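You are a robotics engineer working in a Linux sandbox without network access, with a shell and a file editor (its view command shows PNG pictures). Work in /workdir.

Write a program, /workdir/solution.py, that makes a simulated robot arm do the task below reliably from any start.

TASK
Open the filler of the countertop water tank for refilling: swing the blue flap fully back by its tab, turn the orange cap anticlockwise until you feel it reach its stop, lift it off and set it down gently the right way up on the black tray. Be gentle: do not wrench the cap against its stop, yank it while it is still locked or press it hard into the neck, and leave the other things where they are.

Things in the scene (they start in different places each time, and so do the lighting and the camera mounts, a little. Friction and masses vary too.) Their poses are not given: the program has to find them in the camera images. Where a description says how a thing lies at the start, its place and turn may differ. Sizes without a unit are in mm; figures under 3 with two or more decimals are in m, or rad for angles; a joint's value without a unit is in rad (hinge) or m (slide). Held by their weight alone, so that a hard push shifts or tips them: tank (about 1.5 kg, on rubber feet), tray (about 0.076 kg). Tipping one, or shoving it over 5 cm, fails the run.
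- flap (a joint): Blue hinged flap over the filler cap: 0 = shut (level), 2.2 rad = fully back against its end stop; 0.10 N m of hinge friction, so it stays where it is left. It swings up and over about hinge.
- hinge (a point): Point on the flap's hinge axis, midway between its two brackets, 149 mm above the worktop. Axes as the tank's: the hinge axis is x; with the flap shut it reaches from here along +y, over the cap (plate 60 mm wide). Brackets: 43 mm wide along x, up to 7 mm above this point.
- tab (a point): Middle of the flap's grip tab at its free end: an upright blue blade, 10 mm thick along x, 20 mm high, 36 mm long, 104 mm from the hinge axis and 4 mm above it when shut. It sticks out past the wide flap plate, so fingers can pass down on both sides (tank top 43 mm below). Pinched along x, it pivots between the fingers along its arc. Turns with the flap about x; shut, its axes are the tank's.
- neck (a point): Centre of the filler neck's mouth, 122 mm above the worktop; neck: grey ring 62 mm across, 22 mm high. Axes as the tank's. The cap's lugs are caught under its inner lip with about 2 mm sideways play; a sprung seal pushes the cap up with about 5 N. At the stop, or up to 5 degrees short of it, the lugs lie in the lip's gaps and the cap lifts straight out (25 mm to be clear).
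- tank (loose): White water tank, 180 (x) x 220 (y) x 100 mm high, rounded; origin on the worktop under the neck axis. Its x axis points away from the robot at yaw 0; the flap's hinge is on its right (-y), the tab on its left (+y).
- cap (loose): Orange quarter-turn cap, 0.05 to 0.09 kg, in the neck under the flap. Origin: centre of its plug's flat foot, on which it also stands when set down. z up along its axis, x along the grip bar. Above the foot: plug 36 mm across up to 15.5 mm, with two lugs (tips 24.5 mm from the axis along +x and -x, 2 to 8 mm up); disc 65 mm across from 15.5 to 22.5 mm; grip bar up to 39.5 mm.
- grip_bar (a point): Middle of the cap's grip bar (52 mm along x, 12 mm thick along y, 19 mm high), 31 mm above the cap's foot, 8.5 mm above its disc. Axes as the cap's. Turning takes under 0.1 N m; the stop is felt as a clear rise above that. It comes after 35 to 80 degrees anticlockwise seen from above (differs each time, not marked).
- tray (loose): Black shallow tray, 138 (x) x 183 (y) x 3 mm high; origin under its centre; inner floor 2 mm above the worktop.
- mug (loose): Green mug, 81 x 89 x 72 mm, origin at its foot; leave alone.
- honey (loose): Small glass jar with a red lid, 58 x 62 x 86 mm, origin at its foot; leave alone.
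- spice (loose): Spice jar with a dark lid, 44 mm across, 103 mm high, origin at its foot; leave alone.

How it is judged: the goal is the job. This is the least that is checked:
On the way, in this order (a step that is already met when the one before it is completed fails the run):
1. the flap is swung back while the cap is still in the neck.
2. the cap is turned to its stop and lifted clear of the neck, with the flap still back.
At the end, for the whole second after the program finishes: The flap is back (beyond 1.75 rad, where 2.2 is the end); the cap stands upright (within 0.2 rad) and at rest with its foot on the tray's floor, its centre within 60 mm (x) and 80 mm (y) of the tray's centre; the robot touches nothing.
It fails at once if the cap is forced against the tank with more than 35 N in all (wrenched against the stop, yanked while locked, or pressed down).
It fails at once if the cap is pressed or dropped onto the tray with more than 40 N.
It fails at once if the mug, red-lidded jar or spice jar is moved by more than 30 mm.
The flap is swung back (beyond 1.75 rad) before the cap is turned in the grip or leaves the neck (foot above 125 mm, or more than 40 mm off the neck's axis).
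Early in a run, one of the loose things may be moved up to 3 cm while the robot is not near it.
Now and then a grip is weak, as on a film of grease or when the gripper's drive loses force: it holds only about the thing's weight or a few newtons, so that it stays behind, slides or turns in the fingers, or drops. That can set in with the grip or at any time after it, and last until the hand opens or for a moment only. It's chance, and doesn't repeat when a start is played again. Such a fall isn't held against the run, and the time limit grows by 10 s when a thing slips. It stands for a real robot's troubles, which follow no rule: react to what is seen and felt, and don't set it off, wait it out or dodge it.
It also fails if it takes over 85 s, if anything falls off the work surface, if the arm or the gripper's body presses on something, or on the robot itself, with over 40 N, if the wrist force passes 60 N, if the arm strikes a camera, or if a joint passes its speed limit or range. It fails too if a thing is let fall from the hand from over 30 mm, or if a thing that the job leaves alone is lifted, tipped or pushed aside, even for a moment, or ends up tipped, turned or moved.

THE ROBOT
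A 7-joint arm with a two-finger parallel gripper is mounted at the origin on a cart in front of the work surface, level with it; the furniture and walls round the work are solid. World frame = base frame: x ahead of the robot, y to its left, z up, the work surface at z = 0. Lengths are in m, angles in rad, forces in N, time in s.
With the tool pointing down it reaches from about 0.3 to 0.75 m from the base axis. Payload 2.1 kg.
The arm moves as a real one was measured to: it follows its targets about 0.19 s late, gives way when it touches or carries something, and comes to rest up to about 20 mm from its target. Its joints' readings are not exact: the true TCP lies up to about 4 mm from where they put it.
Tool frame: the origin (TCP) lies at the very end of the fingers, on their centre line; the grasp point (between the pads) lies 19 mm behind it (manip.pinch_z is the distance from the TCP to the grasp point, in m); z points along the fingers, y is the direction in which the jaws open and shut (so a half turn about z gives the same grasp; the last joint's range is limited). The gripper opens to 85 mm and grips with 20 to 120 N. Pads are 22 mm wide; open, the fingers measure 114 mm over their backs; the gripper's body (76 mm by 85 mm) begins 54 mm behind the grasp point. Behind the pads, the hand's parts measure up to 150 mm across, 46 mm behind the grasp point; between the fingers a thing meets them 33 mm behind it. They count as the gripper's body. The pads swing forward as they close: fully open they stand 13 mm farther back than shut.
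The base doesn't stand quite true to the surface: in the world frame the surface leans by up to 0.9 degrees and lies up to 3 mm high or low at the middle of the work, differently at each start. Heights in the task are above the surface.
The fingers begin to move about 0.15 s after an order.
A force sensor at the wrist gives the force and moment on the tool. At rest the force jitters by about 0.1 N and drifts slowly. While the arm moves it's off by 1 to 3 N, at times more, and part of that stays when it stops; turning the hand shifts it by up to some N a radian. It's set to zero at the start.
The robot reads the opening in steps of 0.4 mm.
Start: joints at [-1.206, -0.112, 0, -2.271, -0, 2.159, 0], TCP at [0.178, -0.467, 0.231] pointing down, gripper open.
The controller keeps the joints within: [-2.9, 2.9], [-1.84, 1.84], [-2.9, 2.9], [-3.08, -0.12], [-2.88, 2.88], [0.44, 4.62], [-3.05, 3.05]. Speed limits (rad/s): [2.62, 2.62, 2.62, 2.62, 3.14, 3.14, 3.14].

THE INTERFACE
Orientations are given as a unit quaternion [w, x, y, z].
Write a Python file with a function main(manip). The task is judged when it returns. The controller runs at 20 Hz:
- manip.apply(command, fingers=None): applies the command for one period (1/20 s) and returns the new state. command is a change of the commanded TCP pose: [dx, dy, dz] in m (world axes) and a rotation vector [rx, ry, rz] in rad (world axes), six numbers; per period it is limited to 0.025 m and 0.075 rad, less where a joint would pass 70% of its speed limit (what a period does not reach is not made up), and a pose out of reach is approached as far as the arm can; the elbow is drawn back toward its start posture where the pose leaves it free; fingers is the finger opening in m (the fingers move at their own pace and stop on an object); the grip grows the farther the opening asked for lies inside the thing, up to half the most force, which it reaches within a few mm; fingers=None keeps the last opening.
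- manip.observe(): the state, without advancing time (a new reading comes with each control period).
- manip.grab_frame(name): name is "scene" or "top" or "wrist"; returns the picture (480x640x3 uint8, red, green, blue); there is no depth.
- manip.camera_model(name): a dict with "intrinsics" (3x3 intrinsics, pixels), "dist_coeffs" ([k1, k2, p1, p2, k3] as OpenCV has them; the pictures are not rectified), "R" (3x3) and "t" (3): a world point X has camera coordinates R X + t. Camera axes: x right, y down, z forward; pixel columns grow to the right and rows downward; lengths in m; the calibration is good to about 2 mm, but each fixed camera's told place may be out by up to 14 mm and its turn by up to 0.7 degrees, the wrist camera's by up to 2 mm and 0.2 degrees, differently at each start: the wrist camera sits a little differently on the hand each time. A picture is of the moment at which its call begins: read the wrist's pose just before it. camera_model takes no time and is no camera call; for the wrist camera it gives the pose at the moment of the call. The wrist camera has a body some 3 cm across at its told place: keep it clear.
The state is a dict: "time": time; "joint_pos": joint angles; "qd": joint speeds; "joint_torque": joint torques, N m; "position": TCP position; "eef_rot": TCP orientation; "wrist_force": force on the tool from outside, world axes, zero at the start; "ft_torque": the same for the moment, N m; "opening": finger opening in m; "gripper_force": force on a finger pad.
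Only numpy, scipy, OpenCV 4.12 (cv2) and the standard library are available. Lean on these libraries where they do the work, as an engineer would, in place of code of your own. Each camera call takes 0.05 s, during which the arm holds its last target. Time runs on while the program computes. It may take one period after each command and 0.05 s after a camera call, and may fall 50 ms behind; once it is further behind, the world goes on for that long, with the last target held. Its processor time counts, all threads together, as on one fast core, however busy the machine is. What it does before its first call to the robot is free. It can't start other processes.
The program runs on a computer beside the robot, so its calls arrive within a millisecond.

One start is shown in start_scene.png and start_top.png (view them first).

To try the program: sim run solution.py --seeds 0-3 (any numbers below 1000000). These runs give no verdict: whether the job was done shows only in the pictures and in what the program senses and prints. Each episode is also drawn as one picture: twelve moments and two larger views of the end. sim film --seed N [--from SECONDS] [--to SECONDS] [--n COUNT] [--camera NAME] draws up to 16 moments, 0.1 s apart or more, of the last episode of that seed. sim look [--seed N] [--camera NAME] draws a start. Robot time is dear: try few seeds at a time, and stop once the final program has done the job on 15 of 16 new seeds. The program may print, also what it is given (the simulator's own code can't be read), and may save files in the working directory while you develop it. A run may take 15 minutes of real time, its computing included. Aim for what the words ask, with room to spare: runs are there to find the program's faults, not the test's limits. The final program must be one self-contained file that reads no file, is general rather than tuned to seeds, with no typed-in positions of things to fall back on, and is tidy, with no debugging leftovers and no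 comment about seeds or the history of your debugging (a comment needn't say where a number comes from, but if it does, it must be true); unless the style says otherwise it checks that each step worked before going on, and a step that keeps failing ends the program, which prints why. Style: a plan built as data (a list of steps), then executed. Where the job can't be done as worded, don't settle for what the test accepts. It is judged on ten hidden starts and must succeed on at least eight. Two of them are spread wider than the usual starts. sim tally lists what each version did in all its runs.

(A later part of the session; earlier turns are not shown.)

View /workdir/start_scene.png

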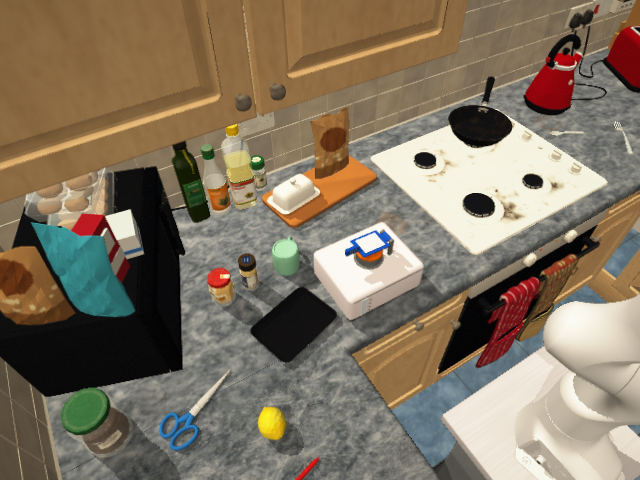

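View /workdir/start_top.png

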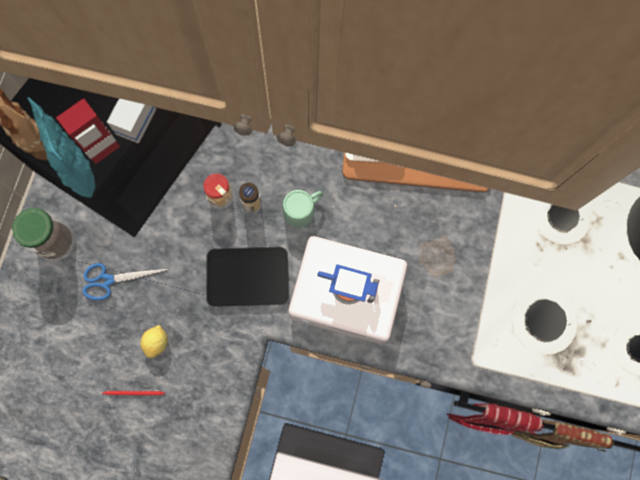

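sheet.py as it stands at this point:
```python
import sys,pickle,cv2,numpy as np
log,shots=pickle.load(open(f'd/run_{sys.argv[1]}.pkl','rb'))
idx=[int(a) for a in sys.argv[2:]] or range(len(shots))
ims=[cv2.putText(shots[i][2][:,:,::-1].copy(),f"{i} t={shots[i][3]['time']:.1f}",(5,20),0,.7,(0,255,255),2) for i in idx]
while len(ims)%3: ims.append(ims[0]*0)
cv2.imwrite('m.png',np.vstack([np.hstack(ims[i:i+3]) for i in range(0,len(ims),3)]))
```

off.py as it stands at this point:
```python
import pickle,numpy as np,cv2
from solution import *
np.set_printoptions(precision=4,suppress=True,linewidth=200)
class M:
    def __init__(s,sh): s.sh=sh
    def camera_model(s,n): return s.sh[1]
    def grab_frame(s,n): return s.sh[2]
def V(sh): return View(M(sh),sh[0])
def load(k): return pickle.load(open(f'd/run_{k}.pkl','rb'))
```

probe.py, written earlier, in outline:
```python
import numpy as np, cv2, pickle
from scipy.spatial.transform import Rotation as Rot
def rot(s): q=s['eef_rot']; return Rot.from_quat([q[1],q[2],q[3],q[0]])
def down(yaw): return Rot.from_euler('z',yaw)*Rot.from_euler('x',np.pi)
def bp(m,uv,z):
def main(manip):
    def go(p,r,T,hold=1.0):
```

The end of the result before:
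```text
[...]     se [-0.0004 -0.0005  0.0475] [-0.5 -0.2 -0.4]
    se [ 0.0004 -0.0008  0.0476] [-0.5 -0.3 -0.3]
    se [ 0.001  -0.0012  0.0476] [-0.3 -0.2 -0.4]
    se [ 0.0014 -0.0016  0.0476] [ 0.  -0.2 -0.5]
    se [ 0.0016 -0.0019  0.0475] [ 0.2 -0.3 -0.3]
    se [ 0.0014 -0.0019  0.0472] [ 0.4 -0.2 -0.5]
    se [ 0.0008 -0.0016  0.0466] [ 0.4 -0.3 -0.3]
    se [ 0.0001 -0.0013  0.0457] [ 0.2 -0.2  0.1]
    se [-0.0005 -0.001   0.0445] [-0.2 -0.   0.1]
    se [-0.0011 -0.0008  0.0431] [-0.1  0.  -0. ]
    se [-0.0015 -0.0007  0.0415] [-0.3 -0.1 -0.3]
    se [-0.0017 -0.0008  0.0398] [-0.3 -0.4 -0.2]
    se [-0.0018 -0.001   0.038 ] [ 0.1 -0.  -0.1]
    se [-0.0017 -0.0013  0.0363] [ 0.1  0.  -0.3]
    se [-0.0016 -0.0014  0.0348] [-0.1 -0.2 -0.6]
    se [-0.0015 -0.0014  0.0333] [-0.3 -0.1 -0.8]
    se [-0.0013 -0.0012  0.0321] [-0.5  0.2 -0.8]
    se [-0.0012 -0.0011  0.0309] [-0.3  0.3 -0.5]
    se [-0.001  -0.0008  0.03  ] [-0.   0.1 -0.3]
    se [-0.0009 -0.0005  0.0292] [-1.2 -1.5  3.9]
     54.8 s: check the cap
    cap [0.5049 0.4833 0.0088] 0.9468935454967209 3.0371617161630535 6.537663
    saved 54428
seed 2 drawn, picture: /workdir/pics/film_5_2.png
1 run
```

```bash
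cd /workdir; python3 sheet.py 54428
```

View /workdir/m.png

View /workdir/pics/film_5_2.png

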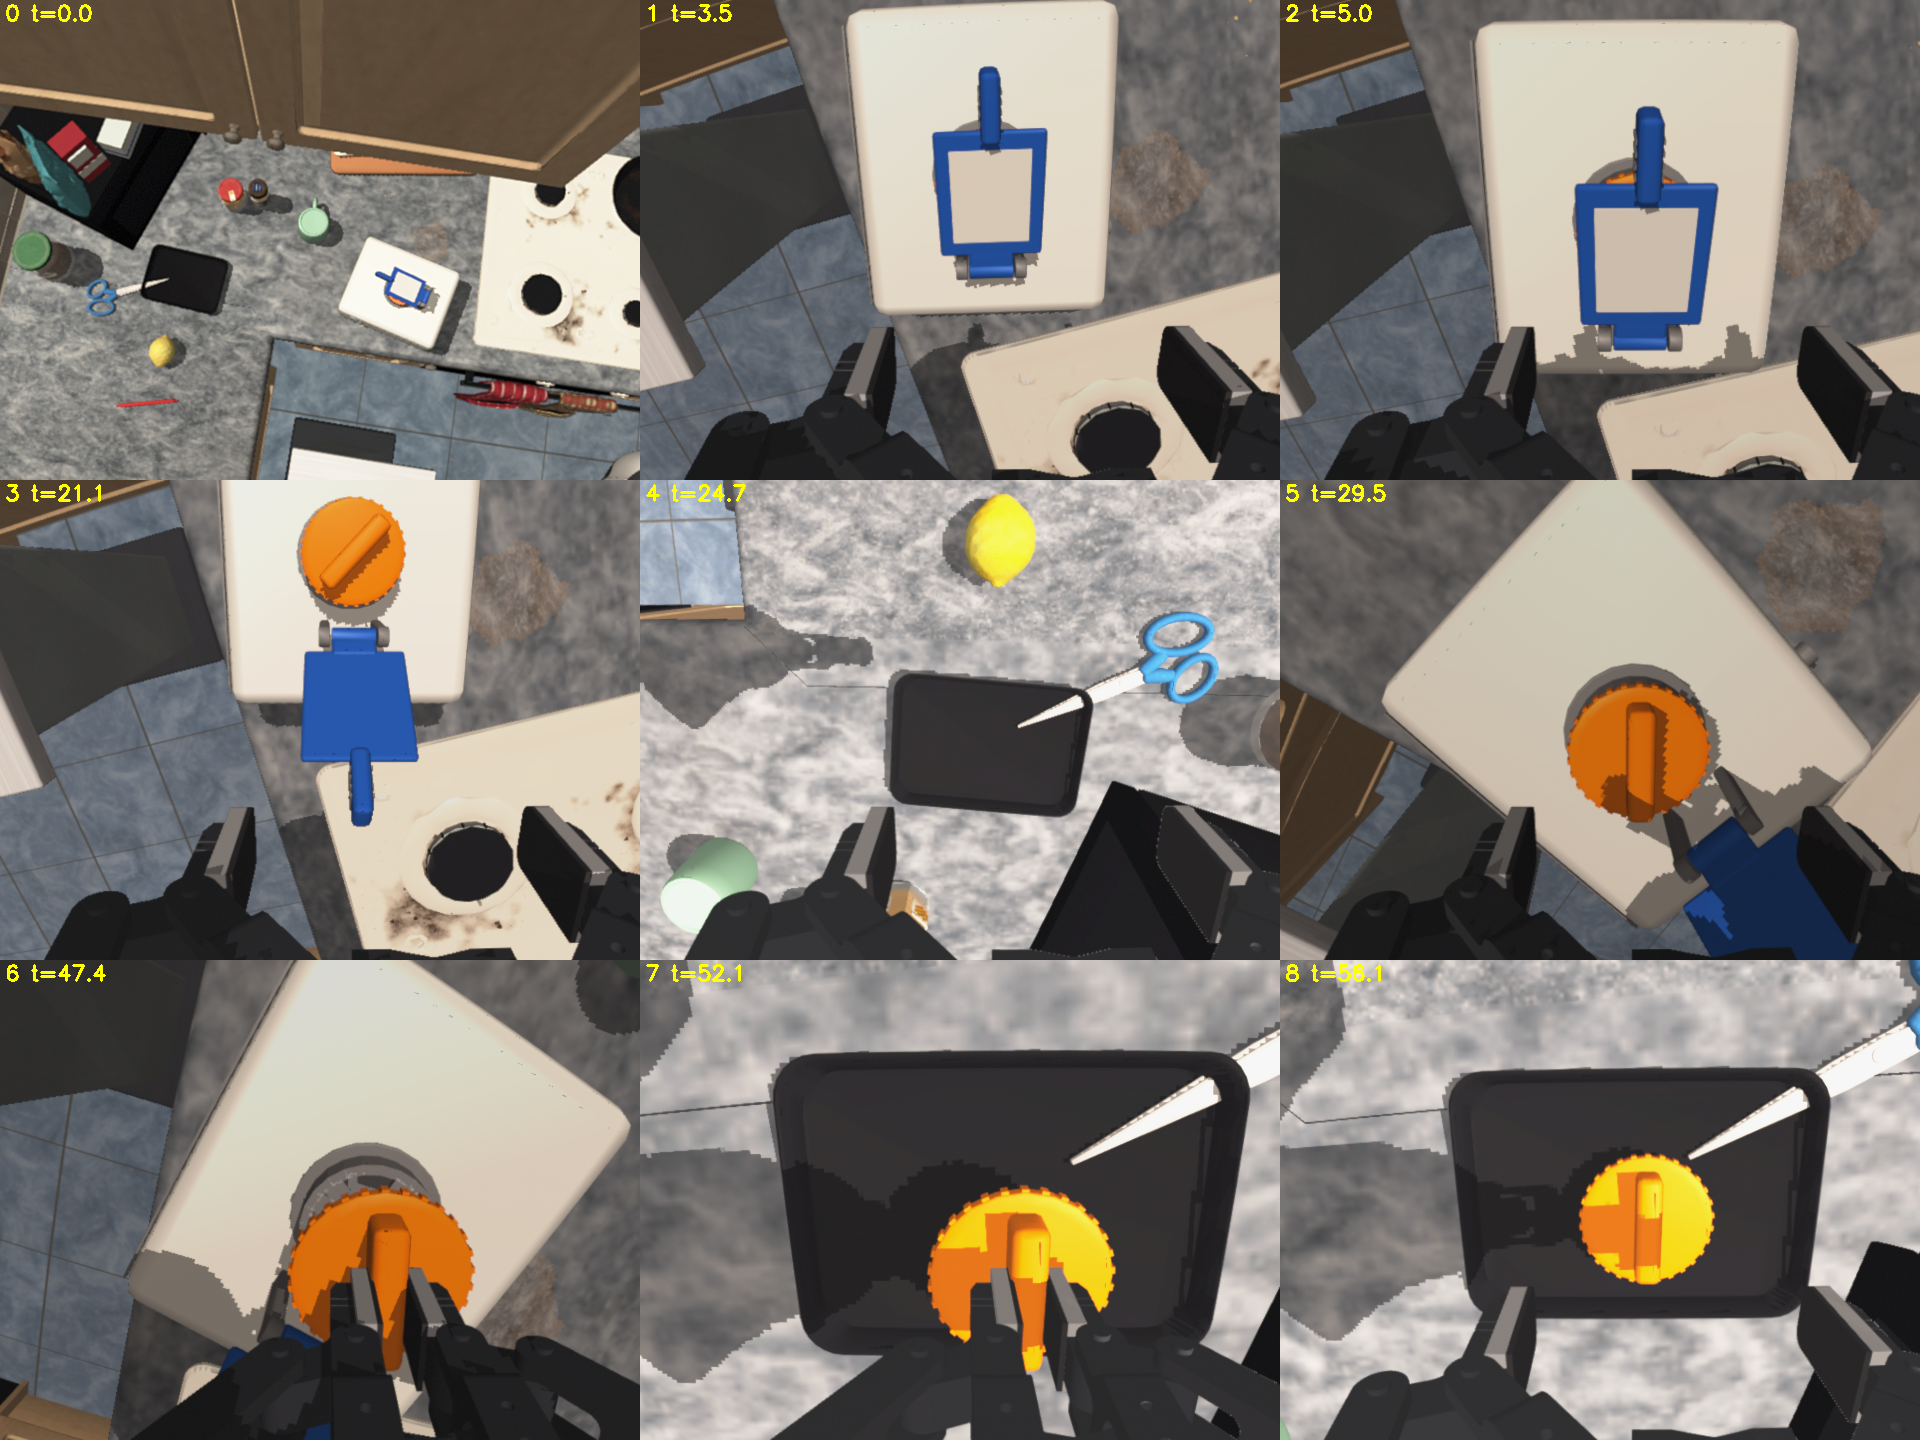

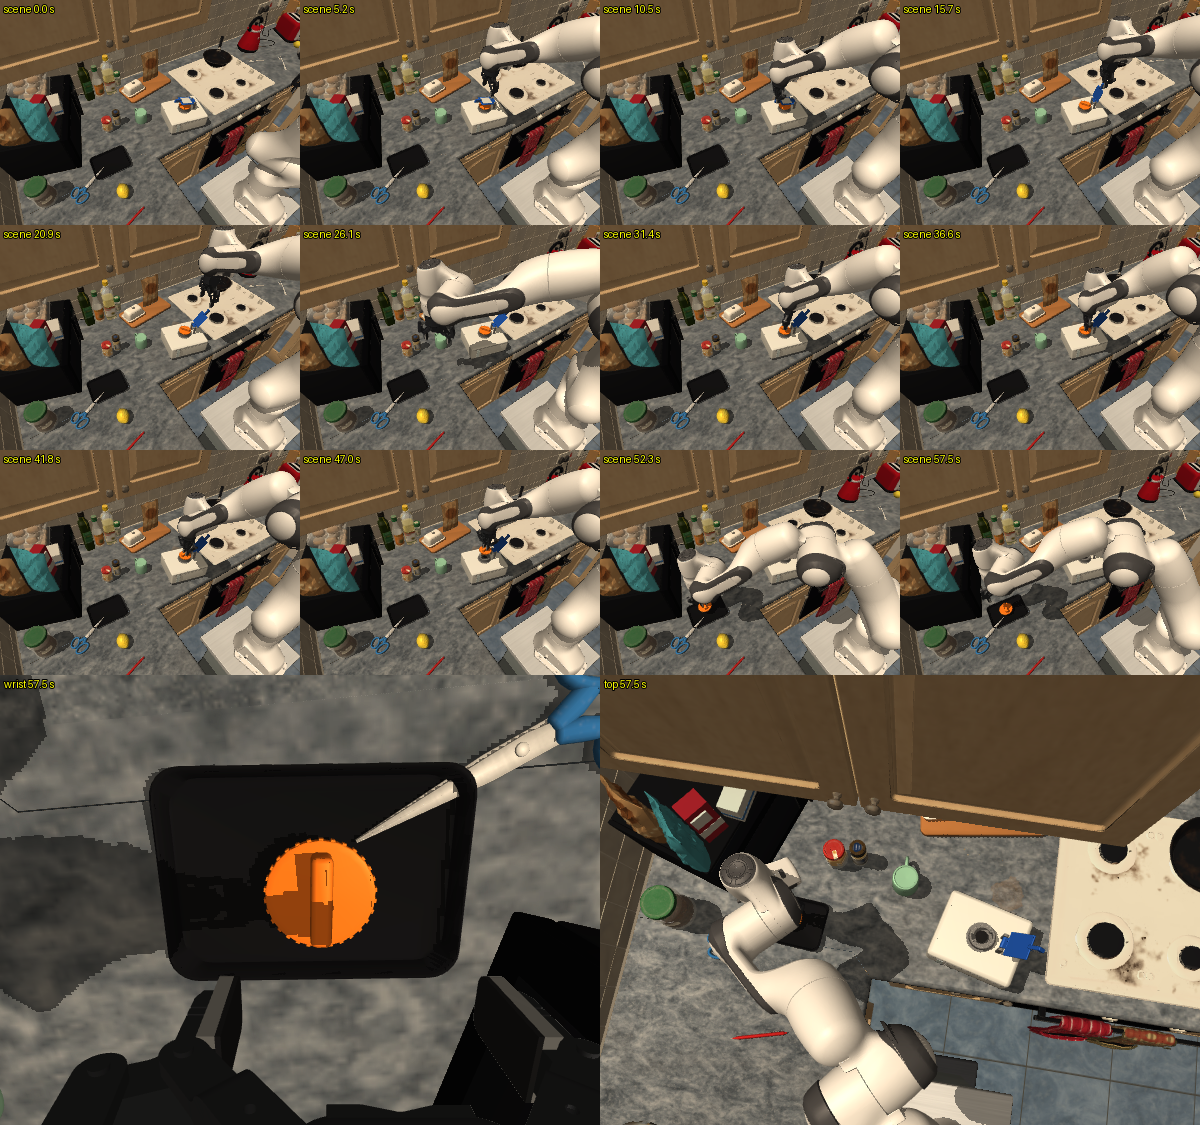

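```bash
cd /workdir; cat > an5.py <<'E'
from off import *
d=pickle.load(open('d/probe.pkl','rb')); log,sh=load(54428)
def proj(m,X): return cv2.projectPoints(np.array(X,float).reshape(-1,3),cv2.Rodrigues(m['R'])[0],m['t'],m['intrinsics'],m['dist_coeffs'])[0].reshape(-1,2)
def tri(ob):
    r=least_squares(lambda X:np.concatenate([proj(m,X)[0]-u for m,u in ob]),[.5,0,.15]); return r.x,r.fun
from probe import bp
print('mw top corner',tri([(sh[0][1],(135,247)),(sh[4][1],(474,302))]))
print('seed1',tri([(d['top'][0],(129,276)),(d['scene'][0],(184,364))]))
for z in(.25,.3): print(bp(sh[0][1],[(135,247),(200,145),(30,190)],z))
print('cup',bp(d['top'][0],[(5,152),(230,147),(520,137)],.49), bp(d['top'][0],[(5,152),(230,147),(520,137)],.52))
print('cup',bp(d['scene'][0],[(10,170),(250,115),(455,47)],.49),bp(d['scene'][0],[(10,170),(250,115),(455,47)],.52))
print('cup2',bp(sh[0][1],[(5,112),(250,141),(540,180)],.49),bp(sh[0][1],[(232,133),(277,140)],.54))
for s,c,f in log:
    if 28<s['time']<33.6 and int(round(s['time']*20))%2==0: print(round(s['time'],2),s['position']-[.5193,-.0187,.131],np.abs(s['qd']).max().round(3))
cv2.imwrite('m.png',cv2.resize(np.hstack([d['top'][1],d['scene'][1]]),None,fx=1.5,fy=1.5)[:,:,::-1])
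E
python3 an5.py
```

View /workdir/m.png

```text
mw top corner (array([ 0.5522,  0.6157, -0.0147]), array([-1.2299, -0.1822, -0.5406, -0.0182]))
seed1 (array([0.5153, 0.603 , 0.0369]), array([ 0.6783,  0.457 , -0.7511, -0.1979]))
[[0.5061 0.524  0.25  ]
 [0.7338 0.4388 0.25  ]
 [0.5884 0.7658 0.25  ]]
[[0.4973 0.5073 0.3   ]
 [0.7155 0.4257 0.3   ]
 [0.5762 0.7388 0.3   ]]
cup [[ 0.6568  0.6654  0.49  ]
 [ 0.6498  0.3034  0.49  ]
 [ 0.6523 -0.1402  0.49  ]] [[ 0.646   0.6486  0.52  ]
 [ 0.6392  0.2985  0.52  ]
 [ 0.6416 -0.1306  0.52  ]]
cup [[ 0.693   0.7147  0.49  ]
 [ 0.6345  0.3333  0.49  ]
 [ 0.6482 -0.1513  0.49  ]] [[ 0.6449  0.7055  0.52  ]
 [ 0.5904  0.3501  0.52  ]
 [ 0.6031 -0.1014  0.52  ]]
cup2 [[ 0.6572  0.7171  0.49  ]
 [ 0.6648  0.2967  0.49  ]
 [ 0.6712 -0.1714  0.49  ]] [[0.6543 0.3175 0.54  ]
 [0.6532 0.2471 0.54  ]]
28.02 [-0.     -0.0105  0.1522] 0.078
28.12 [ 0.0003 -0.0095  0.1493] 0.095
28.22 [ 0.0006 -0.0063  0.1425] 0.161
28.32 [ 0.003  -0.003   0.1302] 0.391
28.42 [ 0.005  -0.0009  0.112 ] 0.513
28.52 [ 0.0057 -0.0008  0.0908] 0.524
28.62 [ 0.0051 -0.0027  0.0707] 0.437
28.72 [ 0.0038 -0.0048  0.0554] 0.289
28.82 [ 0.0035 -0.0061  0.0482] 0.149
28.92 [ 0.0053 -0.0059  0.0489] 0.05
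29.02 [ 0.0064 -0.0043  0.0513] 0.059
29.12 [ 0.0066 -0.0019  0.0531] 0.061
29.22 [0.0055 0.0004 0.0533] 0.05
29.32 [0.0044 0.0014 0.0529] 0.032
29.42 [0.0036 0.0005 0.0527] 0.049
29.52 [ 0.0035 -0.0018  0.0531] 0.059
29.62 [ 0.0039 -0.0043  0.0546] 0.053
29.72 [ 0.0043 -0.0058  0.0563] 0.032
29.82 [ 0.0023 -0.005   0.0544] 0.082
29.92 [-0.0013 -0.0017  0.0485] 0.148
30.02 [-0.0037  0.0021  0.0397] 0.219
30.12 [-0.0051  0.0043  0.0308] 0.168
30.22 [-0.0027  0.0044  0.0269] 0.165
30.32 [0.0003 0.0023 0.0277] 0.056
30.42 [ 0.0022 -0.001   0.0292] 0.063
30.52 [ 0.0025 -0.0037  0.0296] 0.044
30.62 [ 0.0023 -0.0046  0.0292] 0.028
30.72 [ 0.0019 -0.0032  0.0281] 0.046
30.82 [ 0.0014 -0.0002  0.0268] 0.054
30.92 [0.001  0.0022 0.0255] 0.033
31.02 [0.0006 0.0032 0.0246] 0.013
31.12 [0.0003 0.0028 0.0241] 0.022
31.22 [0.0001 0.0012 0.0237] 0.037
31.32 [-0.0014 -0.0008  0.0217] 0.039
31.42 [-0.004  -0.0024  0.0181] 0.05
31.52 [-0.0055 -0.0027  0.0143] 0.07
31.62 [-0.0052 -0.0014  0.0106] 0.126
31.72 [-0.0041  0.0008  0.0067] 0.143
31.82 [-0.0029  0.0026  0.0028] 0.133
31.92 [-0.0019  0.0032 -0.0006] 0.106
32.02 [-0.0012  0.0027 -0.0028] 0.012
32.12 [-0.0011  0.0026 -0.0027] 0.012
32.22 [ 0.0003  0.0015 -0.0019] 0.112
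32.32 [ 0.0024 -0.0014 -0.0012] 0.058
32.42 [ 0.0023 -0.0038 -0.0012] 0.033
32.52 [ 0.0022 -0.0045 -0.0012] 0.007
32.62 [ 0.0023 -0.003  -0.0012] 0.045
32.72 [ 0.0024 -0.0002 -0.0012] 0.053
32.82 [ 0.0025  0.0021 -0.0012] 0.032
32.92 [ 0.0025  0.0031 -0.0012] 0.004
33.02 [ 0.0026  0.0029 -0.001 ] 0.011
33.12 [ 0.0025  0.0019 -0.0006] 0.026
33.22 [ 0.0022  0.0002 -0.    ] 0.034
33.32 [ 0.0018 -0.0013  0.0007] 0.025
33.42 [ 0.0015 -0.0021  0.0013] 0.017
33.52 [ 0.0012 -0.002   0.0017] 0.012
```

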